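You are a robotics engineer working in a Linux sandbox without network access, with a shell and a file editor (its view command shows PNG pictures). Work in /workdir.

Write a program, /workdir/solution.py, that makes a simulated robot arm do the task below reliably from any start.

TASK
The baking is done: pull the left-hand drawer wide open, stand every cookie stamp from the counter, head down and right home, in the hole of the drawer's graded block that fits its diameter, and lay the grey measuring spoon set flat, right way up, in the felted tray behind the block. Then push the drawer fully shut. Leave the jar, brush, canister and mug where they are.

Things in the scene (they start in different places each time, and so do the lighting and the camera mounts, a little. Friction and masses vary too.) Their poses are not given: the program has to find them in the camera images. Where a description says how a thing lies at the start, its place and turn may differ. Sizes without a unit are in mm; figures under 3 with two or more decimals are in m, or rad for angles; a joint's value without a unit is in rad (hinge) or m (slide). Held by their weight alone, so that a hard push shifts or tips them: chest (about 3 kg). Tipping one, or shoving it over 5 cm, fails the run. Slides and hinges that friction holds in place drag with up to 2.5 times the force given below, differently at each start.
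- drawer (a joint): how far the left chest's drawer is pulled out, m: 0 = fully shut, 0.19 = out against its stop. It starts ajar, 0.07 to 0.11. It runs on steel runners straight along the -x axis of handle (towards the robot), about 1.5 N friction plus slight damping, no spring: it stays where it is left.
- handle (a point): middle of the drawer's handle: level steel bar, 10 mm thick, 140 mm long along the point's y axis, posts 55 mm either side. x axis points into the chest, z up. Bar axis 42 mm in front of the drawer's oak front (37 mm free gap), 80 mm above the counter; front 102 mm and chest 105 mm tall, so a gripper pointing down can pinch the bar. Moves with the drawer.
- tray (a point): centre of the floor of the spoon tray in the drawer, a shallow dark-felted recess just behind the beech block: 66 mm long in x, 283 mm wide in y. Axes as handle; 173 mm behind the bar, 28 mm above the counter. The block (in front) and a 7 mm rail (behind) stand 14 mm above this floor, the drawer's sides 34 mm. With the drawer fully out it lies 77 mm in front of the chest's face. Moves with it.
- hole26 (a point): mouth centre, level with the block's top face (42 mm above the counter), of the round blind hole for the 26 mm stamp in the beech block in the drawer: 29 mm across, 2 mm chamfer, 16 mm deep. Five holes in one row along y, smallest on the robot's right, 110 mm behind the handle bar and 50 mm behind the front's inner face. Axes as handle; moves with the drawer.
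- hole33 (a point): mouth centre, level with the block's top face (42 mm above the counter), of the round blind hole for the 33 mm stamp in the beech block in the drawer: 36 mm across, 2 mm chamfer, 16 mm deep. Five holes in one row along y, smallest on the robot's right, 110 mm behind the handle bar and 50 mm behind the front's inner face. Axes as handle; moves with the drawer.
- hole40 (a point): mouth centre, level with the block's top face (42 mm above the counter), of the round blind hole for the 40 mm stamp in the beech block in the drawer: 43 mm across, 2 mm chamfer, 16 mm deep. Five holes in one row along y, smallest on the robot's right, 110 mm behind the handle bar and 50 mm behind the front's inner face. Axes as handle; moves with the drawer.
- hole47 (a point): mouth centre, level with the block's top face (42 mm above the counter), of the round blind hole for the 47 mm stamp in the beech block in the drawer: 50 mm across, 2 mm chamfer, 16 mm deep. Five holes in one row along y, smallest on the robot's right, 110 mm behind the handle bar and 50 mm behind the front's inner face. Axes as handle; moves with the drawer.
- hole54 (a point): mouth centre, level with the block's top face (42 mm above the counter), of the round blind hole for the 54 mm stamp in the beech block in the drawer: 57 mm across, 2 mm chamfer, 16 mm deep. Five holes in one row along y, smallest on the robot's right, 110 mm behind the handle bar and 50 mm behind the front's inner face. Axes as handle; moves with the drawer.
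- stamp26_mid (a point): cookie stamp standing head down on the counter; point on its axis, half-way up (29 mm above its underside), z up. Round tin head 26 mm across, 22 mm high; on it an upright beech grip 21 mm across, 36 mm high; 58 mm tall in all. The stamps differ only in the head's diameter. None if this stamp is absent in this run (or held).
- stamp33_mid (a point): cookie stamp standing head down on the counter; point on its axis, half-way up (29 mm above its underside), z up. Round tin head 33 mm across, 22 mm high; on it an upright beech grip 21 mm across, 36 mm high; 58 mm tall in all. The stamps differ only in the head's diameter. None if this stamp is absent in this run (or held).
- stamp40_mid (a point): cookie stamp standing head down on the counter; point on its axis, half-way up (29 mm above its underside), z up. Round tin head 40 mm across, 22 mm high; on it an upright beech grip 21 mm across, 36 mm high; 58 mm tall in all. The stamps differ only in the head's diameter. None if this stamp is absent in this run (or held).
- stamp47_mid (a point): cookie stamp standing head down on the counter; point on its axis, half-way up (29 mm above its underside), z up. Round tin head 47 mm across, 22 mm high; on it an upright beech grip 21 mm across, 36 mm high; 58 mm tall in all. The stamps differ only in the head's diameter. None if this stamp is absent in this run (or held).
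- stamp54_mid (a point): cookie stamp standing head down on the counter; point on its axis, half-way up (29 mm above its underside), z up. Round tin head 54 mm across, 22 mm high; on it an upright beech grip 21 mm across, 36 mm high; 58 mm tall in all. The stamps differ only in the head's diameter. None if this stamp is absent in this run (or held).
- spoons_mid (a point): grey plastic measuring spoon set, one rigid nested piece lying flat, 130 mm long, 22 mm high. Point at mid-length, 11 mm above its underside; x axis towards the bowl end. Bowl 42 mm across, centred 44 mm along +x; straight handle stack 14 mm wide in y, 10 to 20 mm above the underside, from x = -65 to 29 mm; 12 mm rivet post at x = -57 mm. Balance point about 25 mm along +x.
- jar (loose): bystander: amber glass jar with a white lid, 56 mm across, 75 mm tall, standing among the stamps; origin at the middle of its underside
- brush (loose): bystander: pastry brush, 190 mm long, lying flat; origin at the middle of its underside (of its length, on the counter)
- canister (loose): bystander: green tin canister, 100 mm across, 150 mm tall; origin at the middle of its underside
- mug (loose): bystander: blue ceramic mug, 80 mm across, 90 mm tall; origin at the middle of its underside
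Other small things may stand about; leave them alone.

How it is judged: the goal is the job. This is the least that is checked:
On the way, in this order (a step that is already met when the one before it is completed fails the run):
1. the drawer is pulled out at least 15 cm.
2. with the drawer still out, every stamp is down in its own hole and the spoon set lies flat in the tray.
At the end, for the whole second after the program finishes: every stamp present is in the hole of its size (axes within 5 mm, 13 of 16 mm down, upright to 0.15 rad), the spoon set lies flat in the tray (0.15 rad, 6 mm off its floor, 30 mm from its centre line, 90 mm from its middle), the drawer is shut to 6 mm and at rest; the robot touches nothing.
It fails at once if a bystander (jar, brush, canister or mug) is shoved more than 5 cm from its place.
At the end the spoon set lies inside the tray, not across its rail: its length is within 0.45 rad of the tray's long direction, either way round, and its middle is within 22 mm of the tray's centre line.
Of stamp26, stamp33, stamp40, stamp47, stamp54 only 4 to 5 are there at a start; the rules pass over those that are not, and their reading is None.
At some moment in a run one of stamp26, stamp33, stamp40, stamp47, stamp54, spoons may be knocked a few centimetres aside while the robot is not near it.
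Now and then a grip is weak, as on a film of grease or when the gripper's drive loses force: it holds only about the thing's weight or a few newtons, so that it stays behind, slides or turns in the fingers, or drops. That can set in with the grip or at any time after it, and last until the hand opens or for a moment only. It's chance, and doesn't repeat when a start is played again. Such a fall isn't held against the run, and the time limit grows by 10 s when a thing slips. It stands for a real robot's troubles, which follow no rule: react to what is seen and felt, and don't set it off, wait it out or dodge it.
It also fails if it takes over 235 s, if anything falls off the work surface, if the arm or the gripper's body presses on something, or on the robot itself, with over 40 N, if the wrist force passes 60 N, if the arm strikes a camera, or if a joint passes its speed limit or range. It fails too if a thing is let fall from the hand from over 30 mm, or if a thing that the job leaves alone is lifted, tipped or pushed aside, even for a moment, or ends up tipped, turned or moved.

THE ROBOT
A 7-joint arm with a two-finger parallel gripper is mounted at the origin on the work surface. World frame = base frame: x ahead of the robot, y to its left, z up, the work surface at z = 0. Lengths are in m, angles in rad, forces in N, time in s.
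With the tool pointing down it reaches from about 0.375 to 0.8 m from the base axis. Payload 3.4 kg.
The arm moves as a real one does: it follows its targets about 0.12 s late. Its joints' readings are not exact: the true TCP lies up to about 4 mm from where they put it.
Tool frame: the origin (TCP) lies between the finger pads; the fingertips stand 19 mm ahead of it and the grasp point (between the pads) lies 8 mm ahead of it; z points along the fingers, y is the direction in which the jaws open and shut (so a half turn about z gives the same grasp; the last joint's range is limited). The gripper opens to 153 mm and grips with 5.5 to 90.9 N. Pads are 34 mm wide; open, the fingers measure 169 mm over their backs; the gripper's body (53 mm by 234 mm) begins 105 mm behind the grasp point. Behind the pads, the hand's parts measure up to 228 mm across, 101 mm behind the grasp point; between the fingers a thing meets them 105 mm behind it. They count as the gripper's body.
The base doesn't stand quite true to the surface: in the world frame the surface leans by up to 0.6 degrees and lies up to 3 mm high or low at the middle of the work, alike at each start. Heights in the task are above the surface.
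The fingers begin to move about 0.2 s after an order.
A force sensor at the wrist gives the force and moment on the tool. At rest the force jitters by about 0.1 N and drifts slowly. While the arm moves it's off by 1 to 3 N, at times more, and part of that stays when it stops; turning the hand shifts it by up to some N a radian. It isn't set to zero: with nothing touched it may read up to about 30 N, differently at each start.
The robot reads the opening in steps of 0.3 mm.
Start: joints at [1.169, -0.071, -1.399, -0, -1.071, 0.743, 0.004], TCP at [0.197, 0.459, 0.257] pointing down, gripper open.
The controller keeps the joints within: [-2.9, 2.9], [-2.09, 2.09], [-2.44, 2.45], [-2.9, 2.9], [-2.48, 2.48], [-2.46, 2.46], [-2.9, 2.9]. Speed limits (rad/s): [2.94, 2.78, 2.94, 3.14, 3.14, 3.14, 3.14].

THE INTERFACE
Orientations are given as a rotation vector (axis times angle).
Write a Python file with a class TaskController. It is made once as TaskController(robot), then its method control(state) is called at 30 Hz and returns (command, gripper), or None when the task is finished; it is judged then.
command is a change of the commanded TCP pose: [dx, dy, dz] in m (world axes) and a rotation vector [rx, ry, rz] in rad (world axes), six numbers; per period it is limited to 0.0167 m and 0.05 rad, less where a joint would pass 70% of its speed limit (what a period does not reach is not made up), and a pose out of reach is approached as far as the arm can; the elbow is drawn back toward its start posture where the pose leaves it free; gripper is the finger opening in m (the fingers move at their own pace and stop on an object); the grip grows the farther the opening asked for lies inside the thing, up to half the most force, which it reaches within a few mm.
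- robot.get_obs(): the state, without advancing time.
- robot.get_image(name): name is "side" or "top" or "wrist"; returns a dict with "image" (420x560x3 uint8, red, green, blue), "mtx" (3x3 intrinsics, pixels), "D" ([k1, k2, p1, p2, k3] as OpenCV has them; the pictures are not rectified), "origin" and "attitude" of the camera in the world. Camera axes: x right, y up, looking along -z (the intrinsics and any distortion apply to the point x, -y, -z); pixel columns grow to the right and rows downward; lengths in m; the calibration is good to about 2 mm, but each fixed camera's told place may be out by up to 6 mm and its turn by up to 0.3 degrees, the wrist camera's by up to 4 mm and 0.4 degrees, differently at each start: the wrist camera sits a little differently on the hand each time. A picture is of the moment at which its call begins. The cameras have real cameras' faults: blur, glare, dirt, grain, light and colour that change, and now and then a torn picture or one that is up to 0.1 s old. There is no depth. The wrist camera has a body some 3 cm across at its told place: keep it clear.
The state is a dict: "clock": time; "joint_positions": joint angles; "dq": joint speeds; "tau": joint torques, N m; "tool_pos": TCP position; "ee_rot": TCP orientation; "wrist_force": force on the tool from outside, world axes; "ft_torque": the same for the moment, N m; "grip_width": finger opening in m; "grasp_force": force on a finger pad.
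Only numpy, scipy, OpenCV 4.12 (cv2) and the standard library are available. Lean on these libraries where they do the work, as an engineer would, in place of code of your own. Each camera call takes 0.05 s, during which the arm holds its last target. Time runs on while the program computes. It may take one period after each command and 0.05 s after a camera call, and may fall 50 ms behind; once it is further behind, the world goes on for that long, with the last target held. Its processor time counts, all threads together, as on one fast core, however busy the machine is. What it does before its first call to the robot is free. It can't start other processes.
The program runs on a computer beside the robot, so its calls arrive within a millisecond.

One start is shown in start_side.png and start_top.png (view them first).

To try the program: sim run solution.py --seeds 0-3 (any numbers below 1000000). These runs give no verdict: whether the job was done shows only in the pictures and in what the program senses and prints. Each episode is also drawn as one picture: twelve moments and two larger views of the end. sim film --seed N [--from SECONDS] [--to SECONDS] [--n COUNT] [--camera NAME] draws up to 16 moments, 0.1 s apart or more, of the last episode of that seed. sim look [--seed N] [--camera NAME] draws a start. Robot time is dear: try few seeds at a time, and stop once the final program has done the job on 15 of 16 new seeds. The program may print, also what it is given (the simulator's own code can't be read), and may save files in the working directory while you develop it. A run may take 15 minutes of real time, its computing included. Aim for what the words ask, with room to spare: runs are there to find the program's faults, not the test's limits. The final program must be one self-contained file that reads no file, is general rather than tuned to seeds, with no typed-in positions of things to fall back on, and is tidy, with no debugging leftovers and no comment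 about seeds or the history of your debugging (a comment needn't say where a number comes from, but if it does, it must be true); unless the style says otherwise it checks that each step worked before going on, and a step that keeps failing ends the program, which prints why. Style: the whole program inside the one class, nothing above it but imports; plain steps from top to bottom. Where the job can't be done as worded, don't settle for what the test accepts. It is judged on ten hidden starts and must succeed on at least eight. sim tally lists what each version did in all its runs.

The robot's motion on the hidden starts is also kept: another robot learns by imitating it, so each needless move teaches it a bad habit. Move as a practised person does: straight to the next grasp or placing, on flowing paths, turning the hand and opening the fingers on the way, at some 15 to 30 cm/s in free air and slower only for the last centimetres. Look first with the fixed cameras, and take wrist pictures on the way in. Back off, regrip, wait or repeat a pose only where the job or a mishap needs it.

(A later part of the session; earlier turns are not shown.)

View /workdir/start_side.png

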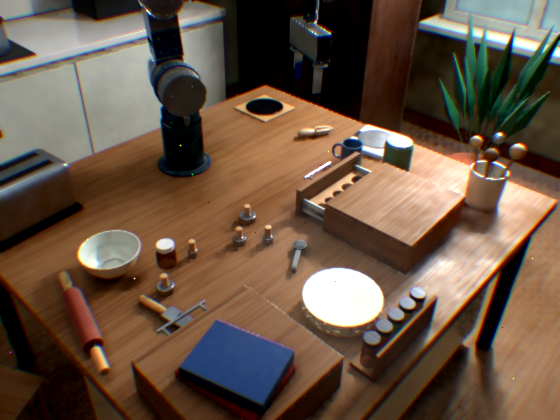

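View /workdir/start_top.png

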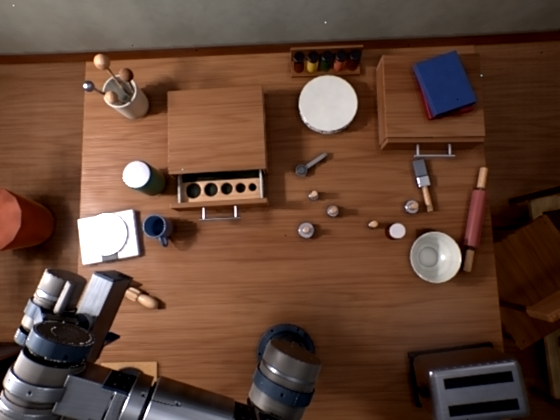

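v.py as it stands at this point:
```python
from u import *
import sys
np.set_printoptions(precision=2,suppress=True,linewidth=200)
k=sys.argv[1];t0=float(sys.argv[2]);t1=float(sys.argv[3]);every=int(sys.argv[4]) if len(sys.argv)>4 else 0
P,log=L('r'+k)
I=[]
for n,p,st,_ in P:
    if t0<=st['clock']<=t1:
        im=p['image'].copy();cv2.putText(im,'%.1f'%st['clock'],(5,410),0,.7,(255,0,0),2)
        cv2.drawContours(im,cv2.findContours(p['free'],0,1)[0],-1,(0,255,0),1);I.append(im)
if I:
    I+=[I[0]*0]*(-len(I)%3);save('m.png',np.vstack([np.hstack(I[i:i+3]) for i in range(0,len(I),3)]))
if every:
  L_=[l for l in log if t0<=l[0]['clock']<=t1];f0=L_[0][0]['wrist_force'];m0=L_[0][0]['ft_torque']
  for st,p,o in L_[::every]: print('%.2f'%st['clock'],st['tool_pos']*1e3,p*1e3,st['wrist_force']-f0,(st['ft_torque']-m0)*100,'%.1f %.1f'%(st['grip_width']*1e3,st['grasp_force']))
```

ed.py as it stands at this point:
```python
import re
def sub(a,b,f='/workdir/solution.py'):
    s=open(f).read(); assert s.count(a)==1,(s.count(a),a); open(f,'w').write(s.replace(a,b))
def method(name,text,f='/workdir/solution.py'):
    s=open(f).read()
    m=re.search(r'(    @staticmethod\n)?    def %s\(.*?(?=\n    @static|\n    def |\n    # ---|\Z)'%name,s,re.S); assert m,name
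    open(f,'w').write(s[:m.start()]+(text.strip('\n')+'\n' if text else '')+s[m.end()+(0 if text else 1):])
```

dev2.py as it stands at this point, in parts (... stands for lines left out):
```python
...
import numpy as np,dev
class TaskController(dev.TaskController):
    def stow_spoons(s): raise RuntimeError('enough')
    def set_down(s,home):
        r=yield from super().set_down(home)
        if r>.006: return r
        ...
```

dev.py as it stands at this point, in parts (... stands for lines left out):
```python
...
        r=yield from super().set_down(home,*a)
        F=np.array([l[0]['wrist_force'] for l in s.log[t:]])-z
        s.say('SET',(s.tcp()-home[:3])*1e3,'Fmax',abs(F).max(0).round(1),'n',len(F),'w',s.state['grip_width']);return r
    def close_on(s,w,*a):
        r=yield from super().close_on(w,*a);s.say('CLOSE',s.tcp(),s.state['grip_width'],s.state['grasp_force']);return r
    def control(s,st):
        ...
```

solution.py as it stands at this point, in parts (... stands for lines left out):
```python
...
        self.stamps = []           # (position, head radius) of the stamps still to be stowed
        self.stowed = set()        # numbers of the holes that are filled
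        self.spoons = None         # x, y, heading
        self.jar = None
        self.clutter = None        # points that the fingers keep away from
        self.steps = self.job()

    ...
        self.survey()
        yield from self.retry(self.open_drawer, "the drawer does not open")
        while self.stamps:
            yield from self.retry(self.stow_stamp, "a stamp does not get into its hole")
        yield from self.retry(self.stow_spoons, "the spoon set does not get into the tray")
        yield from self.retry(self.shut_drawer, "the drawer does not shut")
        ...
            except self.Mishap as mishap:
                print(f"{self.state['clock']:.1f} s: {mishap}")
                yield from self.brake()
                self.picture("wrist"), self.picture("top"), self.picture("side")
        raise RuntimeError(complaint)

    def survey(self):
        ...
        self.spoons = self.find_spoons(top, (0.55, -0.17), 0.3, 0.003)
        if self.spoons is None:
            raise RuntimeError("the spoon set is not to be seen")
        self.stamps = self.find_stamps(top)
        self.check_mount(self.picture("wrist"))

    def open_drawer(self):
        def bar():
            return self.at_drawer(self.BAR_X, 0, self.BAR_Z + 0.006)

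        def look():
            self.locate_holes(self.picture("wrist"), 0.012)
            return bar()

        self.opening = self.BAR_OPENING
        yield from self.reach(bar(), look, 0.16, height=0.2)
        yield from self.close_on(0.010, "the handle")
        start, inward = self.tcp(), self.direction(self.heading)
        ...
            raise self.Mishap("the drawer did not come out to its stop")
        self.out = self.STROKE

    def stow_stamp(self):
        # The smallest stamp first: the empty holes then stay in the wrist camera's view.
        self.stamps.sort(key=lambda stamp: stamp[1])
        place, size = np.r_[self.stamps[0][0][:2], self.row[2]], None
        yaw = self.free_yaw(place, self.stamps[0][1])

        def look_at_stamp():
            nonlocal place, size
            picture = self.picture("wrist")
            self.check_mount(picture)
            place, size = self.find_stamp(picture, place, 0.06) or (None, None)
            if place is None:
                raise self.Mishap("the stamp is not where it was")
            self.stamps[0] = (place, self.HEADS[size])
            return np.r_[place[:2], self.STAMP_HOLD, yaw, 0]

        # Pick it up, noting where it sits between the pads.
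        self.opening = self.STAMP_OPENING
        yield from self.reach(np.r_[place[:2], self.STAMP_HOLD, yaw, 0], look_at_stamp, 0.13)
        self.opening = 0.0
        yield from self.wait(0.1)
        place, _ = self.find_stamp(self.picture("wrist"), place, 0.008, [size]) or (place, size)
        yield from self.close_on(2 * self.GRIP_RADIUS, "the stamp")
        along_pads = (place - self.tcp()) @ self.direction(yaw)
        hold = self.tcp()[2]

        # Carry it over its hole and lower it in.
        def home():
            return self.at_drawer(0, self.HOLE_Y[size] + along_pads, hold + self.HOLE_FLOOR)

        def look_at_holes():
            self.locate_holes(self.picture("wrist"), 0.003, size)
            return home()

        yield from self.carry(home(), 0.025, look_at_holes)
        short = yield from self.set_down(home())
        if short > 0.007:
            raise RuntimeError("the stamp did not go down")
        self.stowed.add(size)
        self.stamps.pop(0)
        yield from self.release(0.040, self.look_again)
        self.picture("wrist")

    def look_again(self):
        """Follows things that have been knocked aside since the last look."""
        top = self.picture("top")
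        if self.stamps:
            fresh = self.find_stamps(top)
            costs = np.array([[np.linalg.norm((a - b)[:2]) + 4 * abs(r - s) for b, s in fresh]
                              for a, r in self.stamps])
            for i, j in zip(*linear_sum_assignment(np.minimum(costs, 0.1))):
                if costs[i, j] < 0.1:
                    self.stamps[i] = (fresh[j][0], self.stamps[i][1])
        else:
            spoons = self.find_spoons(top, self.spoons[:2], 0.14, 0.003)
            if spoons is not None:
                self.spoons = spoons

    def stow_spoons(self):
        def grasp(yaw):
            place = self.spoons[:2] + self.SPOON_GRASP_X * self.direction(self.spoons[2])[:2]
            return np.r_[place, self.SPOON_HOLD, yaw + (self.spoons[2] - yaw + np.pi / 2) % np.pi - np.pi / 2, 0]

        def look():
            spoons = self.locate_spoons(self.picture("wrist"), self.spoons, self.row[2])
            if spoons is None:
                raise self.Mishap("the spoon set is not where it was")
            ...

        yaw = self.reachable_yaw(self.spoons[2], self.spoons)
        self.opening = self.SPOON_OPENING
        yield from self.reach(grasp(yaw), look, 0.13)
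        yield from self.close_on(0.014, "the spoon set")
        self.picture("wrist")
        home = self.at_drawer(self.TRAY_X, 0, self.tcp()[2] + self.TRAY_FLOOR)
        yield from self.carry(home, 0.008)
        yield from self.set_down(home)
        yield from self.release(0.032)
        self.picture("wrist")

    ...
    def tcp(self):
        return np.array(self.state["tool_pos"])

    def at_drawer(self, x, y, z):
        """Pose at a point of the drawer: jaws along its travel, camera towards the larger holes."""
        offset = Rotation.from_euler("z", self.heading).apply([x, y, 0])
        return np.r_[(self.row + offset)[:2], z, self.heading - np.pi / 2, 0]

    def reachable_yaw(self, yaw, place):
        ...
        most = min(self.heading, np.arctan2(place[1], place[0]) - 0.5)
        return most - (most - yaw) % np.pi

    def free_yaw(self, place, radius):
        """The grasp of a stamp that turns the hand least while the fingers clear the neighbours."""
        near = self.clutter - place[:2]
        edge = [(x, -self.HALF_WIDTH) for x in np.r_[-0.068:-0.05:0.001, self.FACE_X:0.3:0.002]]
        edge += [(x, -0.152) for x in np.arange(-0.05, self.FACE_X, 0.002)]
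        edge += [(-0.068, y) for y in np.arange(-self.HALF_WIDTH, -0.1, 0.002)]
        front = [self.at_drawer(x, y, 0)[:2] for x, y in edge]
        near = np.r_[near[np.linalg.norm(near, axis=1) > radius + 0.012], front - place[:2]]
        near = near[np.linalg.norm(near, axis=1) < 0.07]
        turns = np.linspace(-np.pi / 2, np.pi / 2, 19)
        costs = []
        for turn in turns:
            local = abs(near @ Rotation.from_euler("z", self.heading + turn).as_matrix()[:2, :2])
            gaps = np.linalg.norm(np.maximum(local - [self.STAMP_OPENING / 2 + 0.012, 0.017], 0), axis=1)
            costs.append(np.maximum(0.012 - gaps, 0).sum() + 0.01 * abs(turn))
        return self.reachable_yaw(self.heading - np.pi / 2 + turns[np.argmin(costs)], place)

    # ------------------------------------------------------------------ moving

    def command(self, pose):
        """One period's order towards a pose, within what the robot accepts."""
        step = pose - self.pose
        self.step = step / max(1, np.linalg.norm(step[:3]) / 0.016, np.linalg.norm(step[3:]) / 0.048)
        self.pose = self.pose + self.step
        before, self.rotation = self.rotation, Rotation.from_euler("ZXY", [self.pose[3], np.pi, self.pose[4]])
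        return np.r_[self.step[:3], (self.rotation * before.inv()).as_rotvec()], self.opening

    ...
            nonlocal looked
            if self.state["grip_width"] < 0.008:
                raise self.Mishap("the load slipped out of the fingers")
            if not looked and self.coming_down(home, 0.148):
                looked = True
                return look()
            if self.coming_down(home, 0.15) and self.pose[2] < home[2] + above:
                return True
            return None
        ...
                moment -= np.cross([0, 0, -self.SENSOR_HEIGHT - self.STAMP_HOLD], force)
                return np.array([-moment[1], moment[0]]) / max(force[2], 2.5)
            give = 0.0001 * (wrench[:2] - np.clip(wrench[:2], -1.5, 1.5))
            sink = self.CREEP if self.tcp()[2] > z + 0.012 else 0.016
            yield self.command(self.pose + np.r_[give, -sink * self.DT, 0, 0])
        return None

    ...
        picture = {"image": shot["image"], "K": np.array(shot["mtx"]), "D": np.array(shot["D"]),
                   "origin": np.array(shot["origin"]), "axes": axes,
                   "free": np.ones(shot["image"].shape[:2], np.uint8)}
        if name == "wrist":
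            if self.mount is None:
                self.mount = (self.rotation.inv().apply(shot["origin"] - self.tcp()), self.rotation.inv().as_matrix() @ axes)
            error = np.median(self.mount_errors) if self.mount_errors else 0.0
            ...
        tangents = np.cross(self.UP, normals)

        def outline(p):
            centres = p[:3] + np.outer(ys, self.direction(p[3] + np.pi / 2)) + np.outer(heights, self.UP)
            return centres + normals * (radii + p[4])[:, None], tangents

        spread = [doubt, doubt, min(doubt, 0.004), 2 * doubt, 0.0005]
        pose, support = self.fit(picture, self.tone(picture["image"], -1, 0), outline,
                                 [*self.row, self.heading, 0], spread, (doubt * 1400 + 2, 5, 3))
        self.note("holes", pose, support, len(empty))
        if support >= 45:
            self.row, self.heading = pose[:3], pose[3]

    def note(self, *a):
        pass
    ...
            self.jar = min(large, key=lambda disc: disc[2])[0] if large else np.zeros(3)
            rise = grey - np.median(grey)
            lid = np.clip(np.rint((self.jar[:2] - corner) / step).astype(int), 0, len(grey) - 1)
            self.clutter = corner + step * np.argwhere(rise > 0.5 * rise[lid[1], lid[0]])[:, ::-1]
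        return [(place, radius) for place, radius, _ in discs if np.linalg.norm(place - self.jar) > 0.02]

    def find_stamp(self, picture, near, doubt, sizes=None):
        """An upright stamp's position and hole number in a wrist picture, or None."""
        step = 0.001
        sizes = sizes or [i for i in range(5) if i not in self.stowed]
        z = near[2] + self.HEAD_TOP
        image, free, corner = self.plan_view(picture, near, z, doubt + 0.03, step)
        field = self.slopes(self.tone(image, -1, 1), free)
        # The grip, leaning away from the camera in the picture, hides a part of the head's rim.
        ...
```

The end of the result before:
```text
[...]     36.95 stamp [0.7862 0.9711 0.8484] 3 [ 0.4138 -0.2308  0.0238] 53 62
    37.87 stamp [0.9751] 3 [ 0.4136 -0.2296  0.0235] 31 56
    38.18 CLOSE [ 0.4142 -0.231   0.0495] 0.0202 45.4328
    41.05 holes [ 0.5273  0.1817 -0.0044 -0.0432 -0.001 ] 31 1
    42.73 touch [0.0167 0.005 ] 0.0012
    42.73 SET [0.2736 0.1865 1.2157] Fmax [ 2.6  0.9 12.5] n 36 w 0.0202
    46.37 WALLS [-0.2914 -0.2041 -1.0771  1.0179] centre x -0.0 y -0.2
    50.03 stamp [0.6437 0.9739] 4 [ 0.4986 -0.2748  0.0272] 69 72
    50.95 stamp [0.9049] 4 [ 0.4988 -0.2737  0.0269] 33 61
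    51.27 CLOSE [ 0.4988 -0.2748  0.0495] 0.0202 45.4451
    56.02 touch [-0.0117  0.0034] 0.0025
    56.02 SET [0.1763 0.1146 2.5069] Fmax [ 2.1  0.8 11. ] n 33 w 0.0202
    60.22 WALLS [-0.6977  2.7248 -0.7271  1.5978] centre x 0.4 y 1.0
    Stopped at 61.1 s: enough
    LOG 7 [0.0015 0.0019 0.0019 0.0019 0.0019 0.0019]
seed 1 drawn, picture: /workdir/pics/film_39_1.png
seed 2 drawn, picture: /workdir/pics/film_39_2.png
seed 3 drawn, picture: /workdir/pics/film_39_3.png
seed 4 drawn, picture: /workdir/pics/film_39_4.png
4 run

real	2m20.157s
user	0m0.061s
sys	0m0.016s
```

```bash
cd /workdir; python3 v.py 5 7 14; cp m.png m2.png; python3 v.py 6 49.3 50 1;python3 v.py 6 49 54.3
```

View /workdir/m.png

View /workdir/m2.png

```text
49.31 [474.84 -63.58 154.36] [472.57 -67.29 139.03] [0. 0. 0.] [0. 0. 0.] 46.0 0.0
49.34 [474.25 -65.48 150.99] [472.51 -67.48 134.79] [-1.88  0.61  0.29] [-0.08 -0.75 -2.38] 46.0 0.0
49.38 [473.93 -66.77 147.36] [472.5  -67.5  130.46] [-1.51  0.3  -0.44] [ 0.16  0.29 -2.11] 46.0 0.0
49.41 [473.87 -67.51 143.41] [472.5  -67.5  126.13] [-1.19  1.12  0.07] [ 1.51 -2.1  -2.01] 46.0 0.0
49.44 [473.87 -67.76 139.07] [472.5 -67.5 121.8] [-0.5   0.88  0.36] [ 2.84 -3.71 -2.81] 46.0 0.0
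49.48 [473.78 -67.74 134.41] [472.5  -67.5  117.46] [-1.01  1.19 -0.11] [ 7.54 -5.04 -2.61] 46.0 0.0
49.51 [473.55 -67.64 129.54] [472.5  -67.5  113.13] [-0.72  0.98 -0.1 ] [ 7.44 -4.06 -2.64] 46.0 0.0
49.59 [472.31 -67.24 117.84] [472.56 -67.66 108.8 ] [-6.24 -0.18 16.14] [ 2.39 84.6   8.24] 46.0 6.7
49.77 [469.35 -66.99 107.62] [472.56 -67.66 108.82] [-5.26 -1.66  6.52] [-29.1  100.12   9.17] 46.0 3.4
49.81 [469.63 -67.01 107.71] [472.56 -67.66 114.33] [-5.01 -0.77  8.74] [-6.08 93.52 10.26] 46.0 4.1
49.84 [469.88 -67.04 108.  ] [472.56 -67.66 116.75] [-5.16 -0.13  5.1 ] [  2.64 101.4   10.61] 46.0 3.0
49.88 [470.2  -67.06 109.04] [472.56 -67.66 119.64] [-2.7   1.22  3.68] [21.68 25.95  2.17] 46.0 2.3
49.91 [470.9  -67.1  110.98] [472.56 -67.66 122.97] [-0.43  2.64  2.67] [ 43.03 -35.34  -5.06] 46.0 1.5
49.94 [471.95 -67.1  113.75] [472.56 -67.66 126.7 ] [1.65 2.62 2.29] [ 42.06 -78.95 -10.89] 46.0 1.4
49.98 [472.94 -67.12 117.25] [472.57 -67.67 130.71] [2.14 2.41 3.27] [ 39.96 -97.74 -12.73] 46.0 1.7
```

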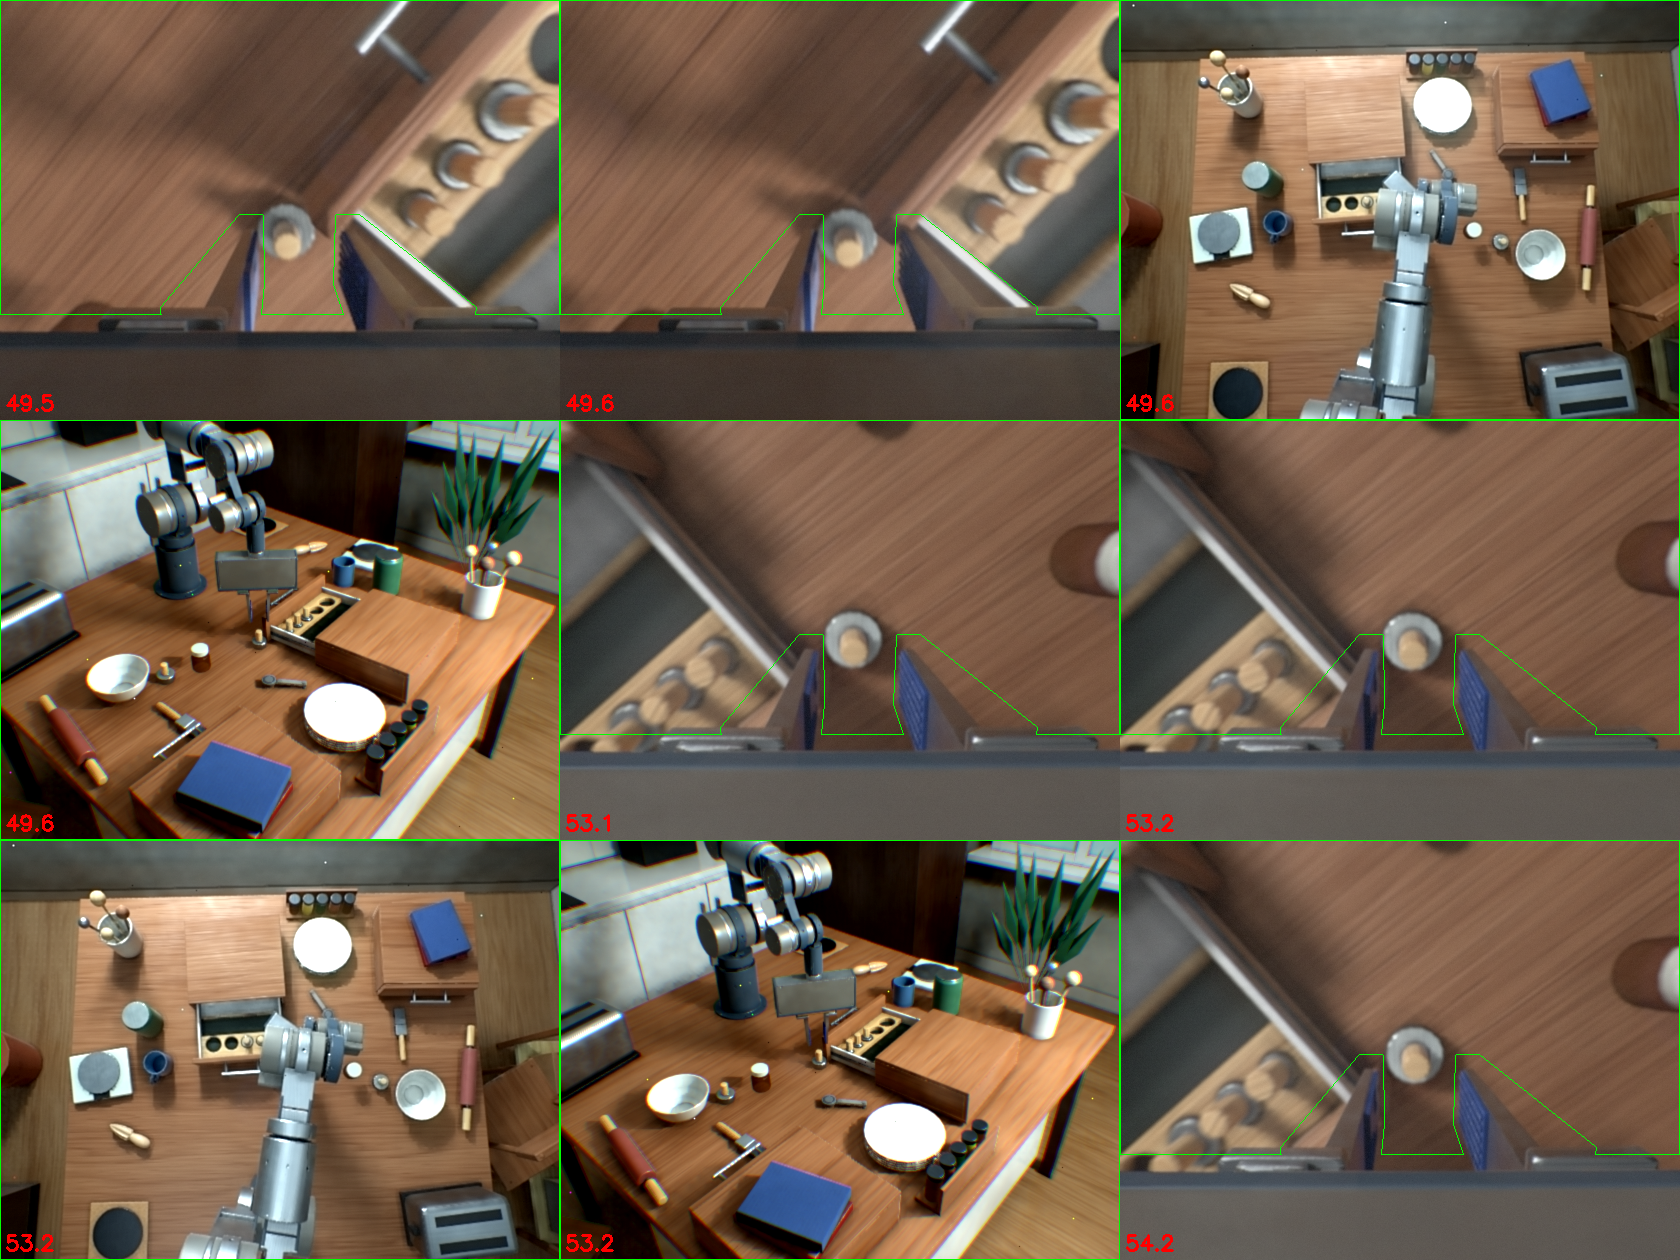

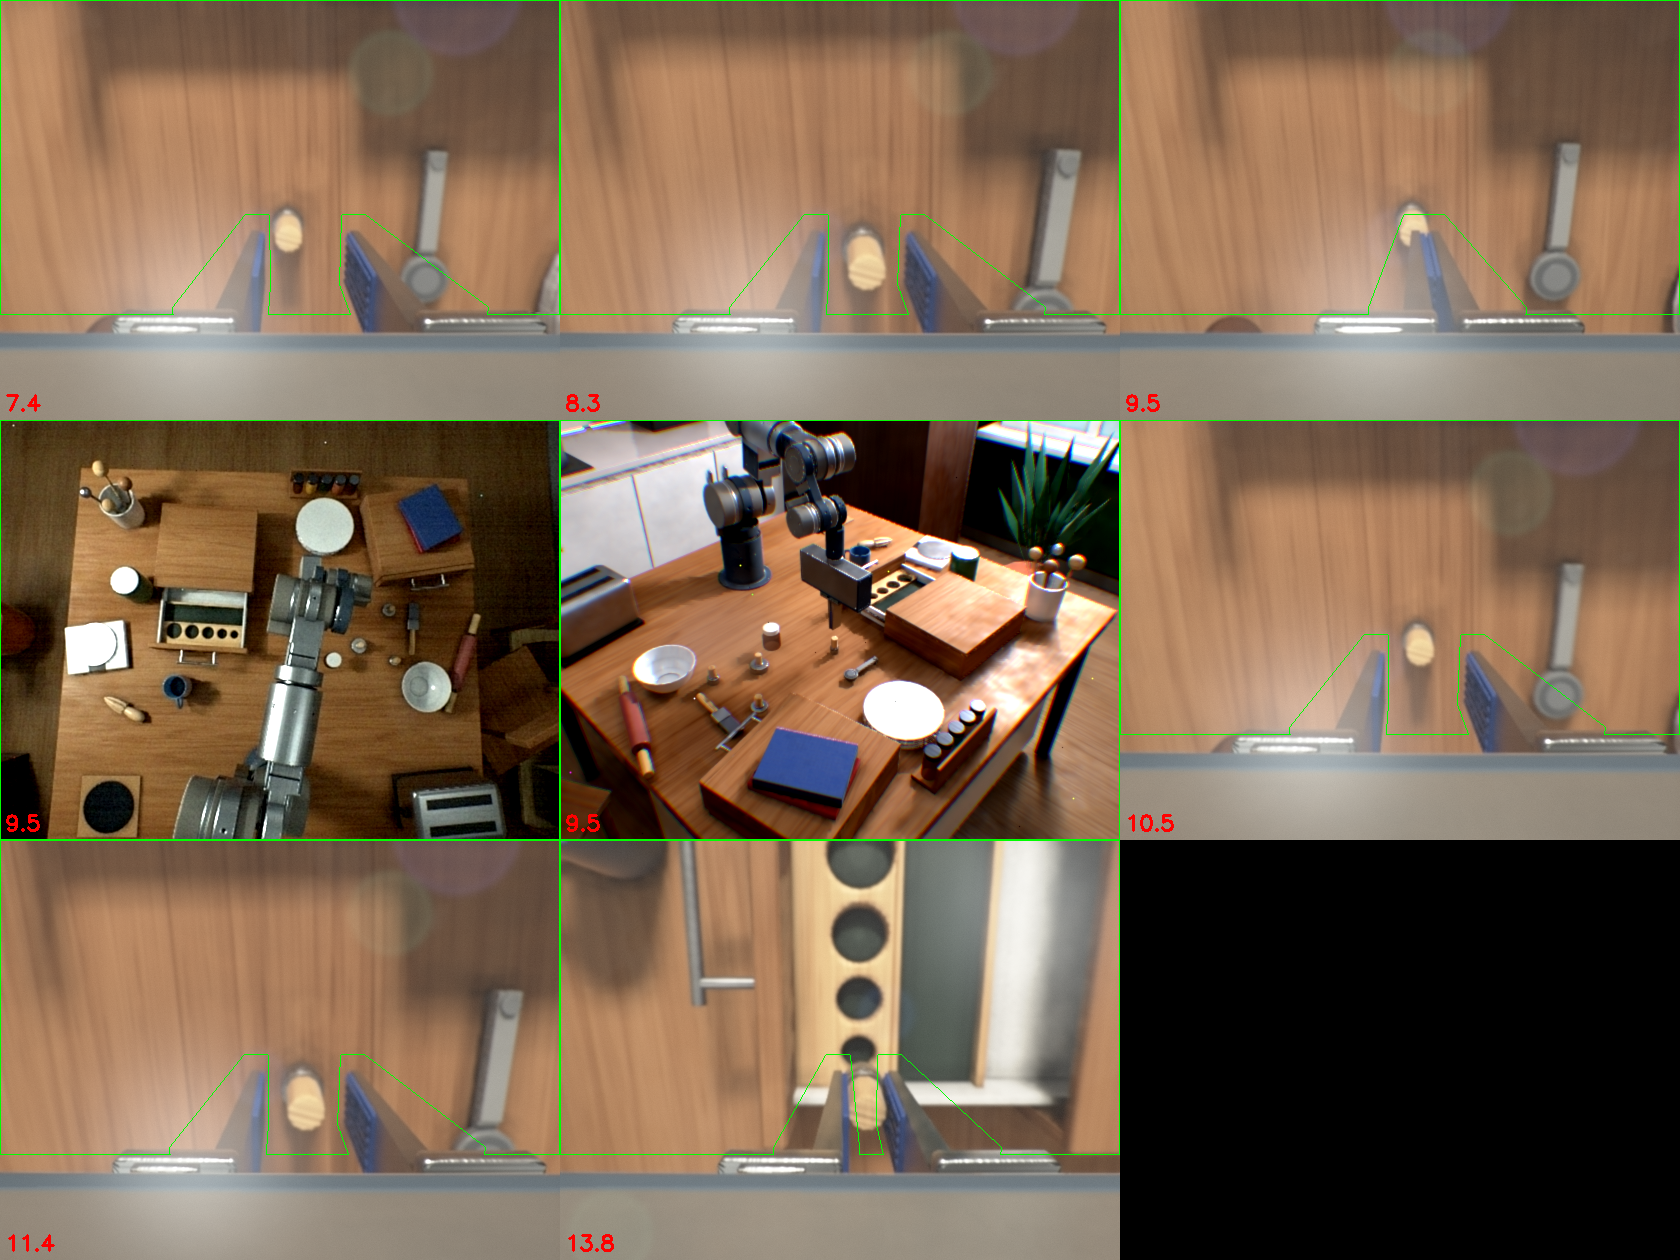

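```bash
cd /workdir; python3 - <<'E'
from ed import *
sub('''    TRIES = 4
''','''    # The counter's rise per metre along x and y in the robot's frame, measured by touch.
    LEAN = np.array([-0.004, 0.006])

    TRIES = 5
''')
sub('''        self.jar = None
''','''        self.top_error = np.zeros(3)  # how far the top camera misplaces things
        self.jar = None
''')
sub('''                self.picture("wrist"), self.picture("top"), self.picture("side")
''','')
sub('''        self.stamps = self.find_stamps(top)
''','''        self.stamps = self.find_stamps(top)
        self.row_from_top = self.row
''')
sub('''            self.locate_holes(self.picture("wrist"), 0.012)
            return bar()
''','''            self.locate_holes(self.picture("wrist"), 0.012)
            if self.row_from_top is not None:
                self.correct_top((self.row_from_top - self.row) * [1, 1, 0])
            return bar()
''')
sub('''    def stow_stamp(self):''','''    def correct_top(self, error):
        """Takes the top camera's error, known once the wrist camera has seen the drawer, out of all it saw."""
        self.top_error, self.row_from_top = error, None
        self.stamps = [(place - error, radius) for place, radius in self.stamps]
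        self.spoons, self.jar, self.clutter = self.spoons - error, self.jar - error, self.clutter - error[:2]

    def stow_stamp(self):''')
sub('''        if name == "wrist":
''','''        if name == "top":
            picture["origin"] -= self.top_error
        if name == "wrist":
''')
method('stow_stamp','''
    def stow_stamp(self):
        # The smallest stamp first: the empty holes then stay in the wrist camera's view.
        self.stamps.sort(key=lambda stamp: stamp[1])
        place, radius = self.stamps[0]
        yaw, room = self.free_yaw(place, radius)
        size = None

        def grasp():
            return np.r_[place[:2], self.counter(place) + place[2] + self.STAMP_HOLD, yaw, 0]

        def look_at_stamp():
            nonlocal place, size
            picture = self.picture("wrist")
            self.check_mount(picture)
            seen = self.find_stamp(picture, place, 0.06)
            if seen is None:
                raise self.Mishap("the stamp is not where it was")
            place, size = seen
            self.stamps[0] = (place, self.HEADS[size])
            return grasp()

        # Pick it up, noting where it sits between the pads.
        self.opening = self.STAMP_OPENING if room > 0.006 else self.STAMP_OPENING - 0.012
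        yield from self.reach(grasp(), look_at_stamp, 0.142)
        self.opening = 0.0
        yield from self.wait(0.1)
        again = self.find_stamp(self.picture("wrist"), place, 0.008, [size])
        yield from self.close_on(2 * self.GRIP_RADIUS, "the stamp")
        along_pads = (place - self.tcp()) @ self.direction(yaw)
        if again is not None:
            # An old picture and glare both draw a stamp towards the camera.
            along_pads = max(along_pads, (again[0] - self.tcp()) @ self.direction(yaw))
        hold = self.tcp()[2] - place[2] - self.counter(place)

        # Carry it over its hole and lower it in.
        def home():
            return self.at_drawer(0, self.HOLE_Y[size] + along_pads, self.HOLE_FLOOR + hold)

        def look_at_holes():
            self.locate_holes(self.picture("wrist"), 0.003, size)
            return home()

        try:
            yield from self.carry(home(), 0.025, look_at_holes)
            yield from self.seat(home())
        except self.Mishap:
            yield from self.brake()
            yield from self.release(0.07)
            self.picture("top"), self.picture("side")
            seen = self.find_stamp(self.picture("wrist"), self.tcp() * [1, 1, 0], 0.1, [size])
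            if seen is not None:
                self.stamps[0] = (seen[0], self.HEADS[size])
            raise
        self.stowed.add(size)
        self.stamps.pop(0)
        yield from self.release(0.040, self.look_again)
        self.picture("wrist")
''')
method('set_down','''
    def seat(self, home):
        """Lowers a stamp to the floor of its hole, feeling around for the mouth if it meets the rim."""
        along, across = self.direction(self.heading + np.pi / 2), self.direction(self.heading)
        side = 0
        for y, x in ((1, 0), (-1, 0), (2, 0), (-2, 0), (0, 1), (0, -1), (0, 0)):
            touch = yield from self.lower(home[2] - 0.002)
            self.note("touch", touch, self.tcp()[2] - home[2])
            if self.tcp()[2] < home[2] + 0.005:
                return
            side = side or -np.sign(touch @ along[:2])
            aside = home[:2] + 0.0025 * (side * y * along + x * across)[:2]
            yield from self.follow([(np.r_[aside, self.tcp()[2] + 0.004, home[3:]], self.SINK)])
        raise RuntimeError("the stamp did not go down")
''')
sub('''        home = self.at_drawer(self.TRAY_X, 0, self.tcp()[2] + self.TRAY_FLOOR)
        yield from self.carry(home, 0.008)
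        yield from self.set_down(home)
''','''        home = self.at_drawer(self.TRAY_X, 0, self.tcp()[2] - self.counter(self.spoons) + self.TRAY_FLOOR)
        yield from self.carry(home, 0.008)
        touch = yield from self.lower(home[2] - 0.002)
        self.note("touch", touch, self.tcp()[2] - home[2])
''')
sub('np.r_[place, self.SPOON_HOLD, yaw +','np.r_[place, self.counter(place) + self.SPOON_HOLD, yaw +')
sub('self.spoons, self.row[2])','self.spoons, self.row[2] + self.counter(self.spoons))')
sub('''    def at_drawer(self, x, y, z):''','''    def counter(self, place):
        """How much higher the counter lies here than under the row of holes."""
        return (place[:2] - self.row[:2]) @ self.LEAN

    def at_drawer(self, x, y, z):''')
sub('''        return np.r_[(self.row + offset)[:2], z, self.heading''','''        return np.r_[(self.row + offset)[:2], z + offset[:2] @ self.LEAN, self.heading''')
method('free_yaw','''
    def free_yaw(self, place, radius):
        """The grasp of a stamp that turns the hand least while the fingers clear the neighbours.

        Returns the yaw and the room that it leaves the fingers.
        """
        edge = [(x, -self.HALF_WIDTH) for x in np.r_[-0.068:-0.049:0.003, self.FACE_X:0.3:0.003]]
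        edge += [(x, -0.152) for x in np.arange(-0.05, self.FACE_X, 0.003)]
        edge += [(x, y) for x in (-0.068, -0.05) for y in np.arange(-self.HALF_WIDTH, self.HALF_WIDTH, 0.003)]
        ring = self.circle(24)[:, :2]
        near = [self.clutter, self.row[:2] + edge @ Rotation.from_euler("z", self.heading).as_matrix()[:2, :2].T,
                self.jar[:2] + 0.029 * ring]
        near += [other[:2] + 0.012 * ring for other, _ in self.stamps[1:]]
        near = np.concatenate(near) - place[:2]
        near = near[np.linalg.norm(near, axis=1) > radius]
        options = []
        for turn in np.linspace(-np.pi / 2, np.pi / 2, 25):
            yaw = self.reachable_yaw(self.heading - np.pi / 2 + turn, place)
            local = abs(near @ Rotation.from_euler("z", yaw).as_matrix()[:2, :2])
            outside = local - [0.017, self.STAMP_OPENING / 2 + 0.012]
            room = (np.linalg.norm(np.maximum(outside, 0), axis=1) + np.minimum(outside.max(axis=1), 0)).min()
            options.append((min(room, 0.012) - 0.002 * abs(yaw - self.heading + np.pi / 2), yaw, room))
        self.note("yaw", *max(options)[1:])
        return max(options)[1:]
''')
sub('''            self.clutter = corner + step * np.argwhere(rise > 0.5 * rise[lid[1], lid[0]])[:, ::-1]
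''','''            pale = ndimage.binary_opening(rise > 0.5 * rise[lid[1], lid[0]])
            self.clutter = corner + step * np.argwhere(pale)[:, ::-1]
            for place, radius in [(disc[0][:2], disc[1]) for disc in discs] + [(point, 0.021) for point in spoon_axis]:
                self.clutter = self.clutter[np.linalg.norm(self.clutter - place, axis=1) > radius + 0.012]
''')
sub('''        z = near[2] + self.HEAD_TOP
''','''        z = self.row[2] + self.counter(near) + near[2] + self.HEAD_TOP
''')
sub('''        spread = [doubt, doubt, min(doubt, 0.004), 2 * doubt, 0.0005]
''','''        spread = [doubt, doubt, 0.004 if len(empty) > 1 else 0.0005, 2 * doubt if len(empty) > 1 else 0.001, 0.0005]
''')
sub('''        if support >= 45:
            self.row, self.heading = pose[:3], pose[3]
''','''        # A picture that is too old, taken on the way down, shows the block too low.
        if support >= min(22 * len(empty), 45) and (held is None or abs(pose[2] - self.row[2]) < 0.004):
            self.row, self.heading = pose[:3], pose[3]
''')
sub('np.outer(heights, self.UP)','np.outer(heights + ys * self.LEAN[1], self.UP)')
sub('self.coming_down(home, 0.148)','self.coming_down(home, 0.15)')
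sub('''            sink = self.CREEP if self.tcp()[2] > z + 0.012 else 0.016
''','''            sink = self.CREEP if self.tcp()[2] > z + 0.009 else 0.014
''')
sub('yield from self.reach(grasp(yaw), look, 0.13)','yield from self.reach(grasp(yaw), look, 0.142)')
E
python3 - <<'E'
s=open('/workdir/dev.py').read()
i=s.index('    def set_down');j=s.index('    def close_on')
open('/workdir/dev.py','w').write(s[:i]+s[j:])
E
cat > dev2.py <<'E'
import sys;sys.path.insert(0,'/workdir')
import numpy as np,dev
class TaskController(dev.TaskController):
    def seat(s,home):
        yield from super().seat(home)
        if s.state['grasp_force']<40: return
        yield from s.follow([(s.raised(s.pose,s.tcp()[2]+.006),.1)]);yield from s.wait(.2)
        p0=s.pose.copy();out=[]
        for sg in (-1,1):
            z=np.median(s.wrenches,axis=0);d=np.zeros(5);d[1]=sg*.0003
            for i in range(30):
                yield s.command(s.pose+d)
                if -sg*(np.mean(s.wrenches[-2:],axis=0)-z)[1]>2.5:break
            out.append(s.tcp()[1]-home[1])
            for i in range(4): yield s.command(s.pose+(p0-s.pose)*(.5 if i<3 else 1))
            yield from s.wait(.3)
        out=np.array(out)*1e3
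        s.say('WALLS',out,'centre y %.1f'%out.mean())
        yield from s.lower(home[2]-.002)
E
time sim run dev2.py --seeds 5-8 | grep -v " drawer 0\|CLOSE"
```

```text
seed 5: ran (65.12 s, 0.27 s of it while the program computed)
  peaks (forces smoothed over 0.04 s; joint_speed as a share of its limit): {'wrist_N': 12.07, 'joint_speed': 0.29}
  printed:
    0.00 spoons 0.9276 [ 0.622 -0.185  5.85 ]
    2.11 holes [ 0.617   0.1945  0.0009 -0.0202 -0.0017] 88 5
    5.26 holes [ 0.4974  0.1977 -0.0002 -0.0268 -0.0009] 90 5
    5.26 out 0.1937 True
    5.26 yaw -1.5976 0.0216
    7.31 stamp [0.9636 0.7503 0.6473 0.5066 0.4634] 0 [ 0.4403 -0.0927  0.0138] 40 40
    8.32 stamp [0.9519] 0 [ 0.4397 -0.0927  0.0134] 39 45
    10.04 stamp [0.9729] 0 [ 0.4394 -0.0926  0.0137] 39 41
    10.0 s: the load slipped out of the fingers
    10.04 yaw -1.5976 0.0282
    10.93 stamp [0.9798 0.7806 0.5882 0.5145 0.3201] 0 [ 0.4395 -0.092   0.0134] 39 40
    11.94 stamp [0.9439] 0 [ 0.4388 -0.0925  0.0135] 40 45
    14.19 holes [ 0.4971  0.1974 -0.0021 -0.0268 -0.0009] 84 4
    16.01 touch [ 0.0186 -0.0045] -0.0007
    18.48 WALLS [-1.6831  1.8784] centre y 0.1
    19.43 yaw -1.5976 0.062
    21.38 stamp [0.9781 0.9065 0.6004 0.4788] 1 [ 0.4247 -0.1639  0.0171] 47 47
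    22.43 stamp [0.9721] 1 [ 0.4242 -0.1631  0.0167] 37 49
    25.07 holes [ 0.4973  0.1973 -0.0031 -0.0276 -0.0009] 74 3
    26.89 touch [0.0335 0.0159] -0.0019
    27.18 yaw -1.5984 0.0569
    28.86 stamp [0.7539 0.9833 0.8402] 3 [ 0.4971 -0.0465  0.0237] 55 63
    29.88 stamp [0.9711] 3 [ 0.4971 -0.0457  0.0233] 23 55
    32.46 holes [ 0.4976  0.1977 -0.0031 -0.0276 -0.0007] 30 1
    34.24 touch [0.0379 0.002 ] -0.0016
    34.52 yaw -1.5984 0.028
    37.44 stamp [0.587  0.9794] 4 [ 0.4908 -0.3158  0.0275] 64 72
    38.49 stamp [0.8931] 4 [ 0.491  -0.3152  0.0273] 28 61
    43.96 touch [0.0087 0.0135] -0.0007
    46.46 WALLS [-2.5371  1.3745] centre y -0.6
    47.16 spoons 0.9245 [ 0.626  -0.1845  5.85  ]
    50.19 spoons 0.9022 [ 0.646  -0.2295  5.85  ]
    50.19 spoonfit [ 0.6455 -0.2281  5.8461] 51
    50.2 s: the thing has moved
    51.54 spoons 0.9854 [ 0.6455 -0.2281  5.85  ]
    51.54 spoonfit [ 0.6457 -0.2287  5.8506] 48
    57.64 touch [0.0123 0.0378] -0.0001
    pushed 0.20373506705971256 True
    Done: 4 stamps and the spoon set are in the shut drawer.
    LOG 9 [-0.0001 -0.0006 -0.0006 -0.0004 -0.0003 -0.0003]
seed 6: ran (85.98 s, 0.11 s of it while the program computed)
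  peaks (forces smoothed over 0.04 s; joint_speed as a share of its limit): {'wrist_N': 12.44, 'joint_speed': 0.32}
  printed:
    0.00 spoons 0.8891 [ 0.664 -0.194  0.39 ]
    1.88 holes [ 0.5379  0.2066  0.0034 -0.0038 -0.0013] 86 5
    4.79 holes [ 0.4428  0.2079  0.0042 -0.0051 -0.0009] 80 5
    4.79 out 0.1901 True
    4.79 yaw -1.5759 0.0529
    7.67 stamp [0.908  0.7312 0.5686 0.4576 0.3465] 0 [ 0.5529 -0.294   0.0132] 31 40
    8.72 stamp [0.8967] 0 [ 0.5532 -0.2941  0.0132] 34 45
    11.71 holes [ 0.442   0.2071  0.0027 -0.0076 -0.0009] 81 4
    13.46 touch [0.003  0.0015] -0.0002
    15.89 WALLS [-1.3565  1.8971] centre y 0.3
    16.84 yaw -1.5784 0.0584
    19.32 stamp [0.9503 0.7939 0.5103 0.3849] 1 [ 0.4557 -0.3116  0.017 ] 46 47
    20.34 stamp [0.9423] 1 [ 0.4558 -0.3105  0.0165] 41 49
    23.49 holes [ 0.4423  0.2065  0.0017 -0.006  -0.0008] 72 3
    25.27 touch [0.0031 0.0078] -0.0007
    27.77 WALLS [-2.0508  1.783 ] centre y -0.1
    28.73 yaw -1.5768 0.0939
    30.77 stamp [0.9632 0.7645 0.4626] 2 [ 0.6192 -0.0727  0.0204] 53 53
    31.79 stamp [0.8574] 2 [ 0.6193 -0.0714  0.0199] 43 51
    34.48 holes [ 0.4429  0.2069  0.0031 -0.0065 -0.0009] 59 2
    36.26 touch [0.0158 0.0112] -0.0004
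    38.76 WALLS [-2.3043  1.4523] centre y -0.4
    39.71 yaw -1.5773 0.0606
    42.83 stamp [0.9594 0.8127] 3 [ 0.5934 -0.4006  0.024 ] 58 63
    43.88 stamp [0.9481] 3 [ 0.593  -0.3992  0.0233] 33 55
    47.73 holes [ 0.4434  0.2071  0.0031 -0.0065 -0.0008] 31 1
    49.51 touch [0.0228 0.0197] -0.0005
    52.01 WALLS [-2.1866  1.4837] centre y -0.4
    52.96 yaw -1.5773 0.0446
    56.21 stamp [0.9462] 4 [ 0.4706 -0.3997  0.0278] 64 72
    57.26 stamp [0.6886] 4 [ 0.4704 -0.3982  0.0272] 24 61
    63.06 touch [0.0209 0.0087] -0.0007
    65.53 WALLS [-2.496   1.2669] centre y -0.6
    66.22 spoons 0.8973 [ 0.6699 -0.1964  0.39  ]
    69.42 spoons 0.9762 [ 0.6649 -0.1964  0.39  ]
    69.42 spoonfit [ 0.6657 -0.195   0.3726] 56
    71.4 s: the load slipped out of the fingers
    72.79 spoons 0.9763 [ 0.6657 -0.195   0.39  ]
    72.79 spoonfit [ 0.6652 -0.1953  0.3657] 53
    78.69 touch [0.0154 0.0307] -0.0002
    pushed 0.20233506271185692 True
    Done: 5 stamps and the spoon set are in the shut drawer.
    LOG 12 [0.0007 0.0009 0.0007 0.0008 0.0007 0.0006]
seed 7: ran (79.68 s, 0.14 s of it while the program computed)
  peaks (forces smoothed over 0.04 s; joint_speed as a share of its limit): {'wrist_N': 12.82, 'joint_speed': 0.3}
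  printed:
    0.00 spoons 0.9448 [ 0.637 -0.047  4.16 ]
    1.84 holes [ 0.5796  0.2567  0.0024 -0.0199 -0.001 ] 86 5
    4.79 holes [ 0.4897  0.2595  0.0025 -0.021  -0.0007] 79 5
    4.79 out 0.191 True
    4.79 yaw -1.5918 0.0233
    7.21 stamp [0.9707 0.7685 0.5637 0.4742 0.3145] 0 [ 0.4637 -0.1332  0.013 ] 40 40
    8.22 stamp [0.9313] 0 [ 0.4636 -0.133   0.013 ] 30 46
    10.81 holes [ 0.4889  0.2583  0.0015 -0.0225 -0.0006] 75 4
    12.59 touch [-0.0031  0.0008] -0.0006
    15.06 WALLS [-0.1523  3.1838] centre y 1.5
    16.01 yaw -1.5933 0.0424
    17.93 stamp [0.9765 0.92   0.6185 0.5279] 1 [ 0.4255 -0.085   0.0168] 46 46
    18.94 stamp [0.9785] 1 [ 0.4253 -0.0842  0.0165] 45 48
    21.52 holes [ 0.4904  0.2582 -0.0001 -0.0213 -0.0003] 61 3
    23.31 touch [0.0019 0.0091] -0.0007
    25.81 WALLS [-1.1774  2.3193] centre y 0.6
    26.76 yaw -1.5921 0.1249
    28.68 stamp [0.9867 0.9072 0.5572] 2 [ 0.4509 -0.0487  0.0206] 49 54
    29.69 stamp [0.9687] 2 [ 0.4504 -0.0474  0.02  ] 43 52
    32.27 holes [ 0.4916  0.2582 -0.0004 -0.0209 -0.0005] 53 2
    34.09 touch [ 0.0075 -0.0006] -0.0008
    36.59 WALLS [-2.1964  1.4022] centre y -0.4
    37.54 yaw -1.5917 0.057
    40.66 stamp [0.9387 0.9193] 3 [ 0.3352 -0.3499  0.0246] 50 62
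    41.71 stamp [0.894] 3 [ 0.3349 -0.348   0.0243] 23 56
    45.56 holes [ 0.4928  0.2583 -0.0004 -0.0209 -0.0004] 28 1
    47.38 touch [0.0184 0.0161] -0.0009
    49.88 WALLS [-2.968   0.7557] centre y -1.1
    50.83 yaw -1.5917 0.0329
    54.04 stamp [0.9711] 4 [ 0.547  -0.3367  0.0279] 65 72
    55.06 stamp [0.817] 4 [ 0.5477 -0.3358  0.0275] 28 60
    60.83 touch [ 0.0125 -0.015 ] -0.0007
    63.36 WALLS [-2.9809  0.9529] centre y -1.0
    64.06 spoons 0.9517 [ 0.6426 -0.0473  4.16  ]
    66.86 spoons 0.9304 [ 0.6401 -0.0523  4.16  ]
    66.86 spoonfit [ 0.6398 -0.0482  4.1557] 30
    72.36 touch [0.0065 0.0374] -0.0002
    pushed 0.20408761470974077 True
    Done: 5 stamps and the spoon set are in the shut drawer.
    LOG 11 [0.0024 0.0029 0.0029 0.0029 0.0028 0.0029]
seed 8: ran (70.6 s)
  peaks (forces smoothed over 0.04 s; joint_speed as a share of its limit): {'wrist_N': 13.54, 'joint_speed': 0.31}
  printed:
    0.00 spoons 0.9236 [ 0.622 -0.11   4.42 ]
    2.20 holes [ 0.6115  0.1482  0.0015  0.0393 -0.0012] 96 5
    5.38 holes [ 0.4934  0.1442  0.0019  0.0352 -0.0008] 80 5
    5.38 out 0.1942 True
    5.38 yaw -1.5356 0.0365
    8.07 stamp [0.9295 0.9902 0.9131 0.5472 0.4774] 1 [ 0.4534 -0.3402  0.0168] 47 47
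    9.08 stamp [0.9842] 1 [ 0.4534 -0.3396  0.0165] 46 49
    12.10 holes [ 0.4939  0.1443 -0.0006  0.0353 -0.0008] 67 3
    13.92 touch [ 0.0078 -0.0117] -0.0006
    16.38 WALLS [-0.9854  2.2233] centre y 0.6
    17.33 yaw -1.5355 0.0696
    19.15 stamp [0.848  0.89   0.7641 0.8178] 2 [ 0.4074 -0.1208  0.0205] 44 54
    20.17 stamp [0.9216] 2 [ 0.4071 -0.1203  0.0201] 39 52
    21.88 stamp [0.9858] 2 [ 0.4076 -0.1209  0.0206] 47 53
    21.9 s: the load slipped out of the fingers
    21.88 yaw -1.5355 0.07
    22.77 stamp [0.8428 0.9735 0.7499 0.7617] 2 [ 0.4077 -0.1206  0.0205] 46 53
    23.78 stamp [0.971] 2 [ 0.4073 -0.1202  0.0201] 44 52
    26.27 holes [ 0.4945  0.1439 -0.0001  0.0364 -0.0008] 58 2
    28.08 touch [0.0144 0.0164] -0.0007
    30.48 WALLS [-2.1     1.0575] centre y -0.5
    31.43 yaw -1.5344 0.0221
    34.32 stamp [0.7483 0.9825 0.9437] 3 [ 0.3358 -0.386   0.0242] 54 63
    35.33 stamp [0.9675] 3 [ 0.3353 -0.3851  0.0236] 31 55
    38.92 holes [ 0.4949  0.1436 -0.0001  0.0364 -0.0007] 29 1
    40.73 touch [ 0.0163 -0.0047] -0.0008
    43.23 WALLS [-2.4987  1.3468] centre y -0.6
    44.18 yaw -1.5344 0.1053
    46.40 stamp [0.7136 0.9892] 4 [ 0.4498 -0.1489  0.0278] 61 72
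    47.42 stamp [0.8022] 4 [ 0.4489 -0.1477  0.0273] 26 61
    52.15 touch [0.0182 0.0125] -0.0007
    54.65 WALLS [-2.2379  1.7756] centre y -0.2
    55.35 spoons 0.8914 [ 0.6235 -0.1138  4.42  ]
    57.98 spoons 0.9311 [ 0.6235 -0.1163  4.42  ]
    57.98 spoonfit [ 0.6227 -0.1145  4.4006] 43
    63.32 touch [0.0139 0.0083] -0.0001
    pushed 0.2021974596283881 True
    Done: 4 stamps and the spoon set are in the shut drawer.
    LOG 10 [0.0028 0.0032 0.0031 0.0031 0.0032 0.0033]
seed 5 drawn, picture: /workdir/pics/film_43_5.png
seed 6 drawn, picture: /workdir/pics/film_43_6.png
seed 7 drawn, picture: /workdir/pics/film_43_7.png
seed 8 drawn, picture: /workdir/pics/film_43_8.png
4 run

real	3m28.569s
user	0m0.059s
sys	0m0.018s
```

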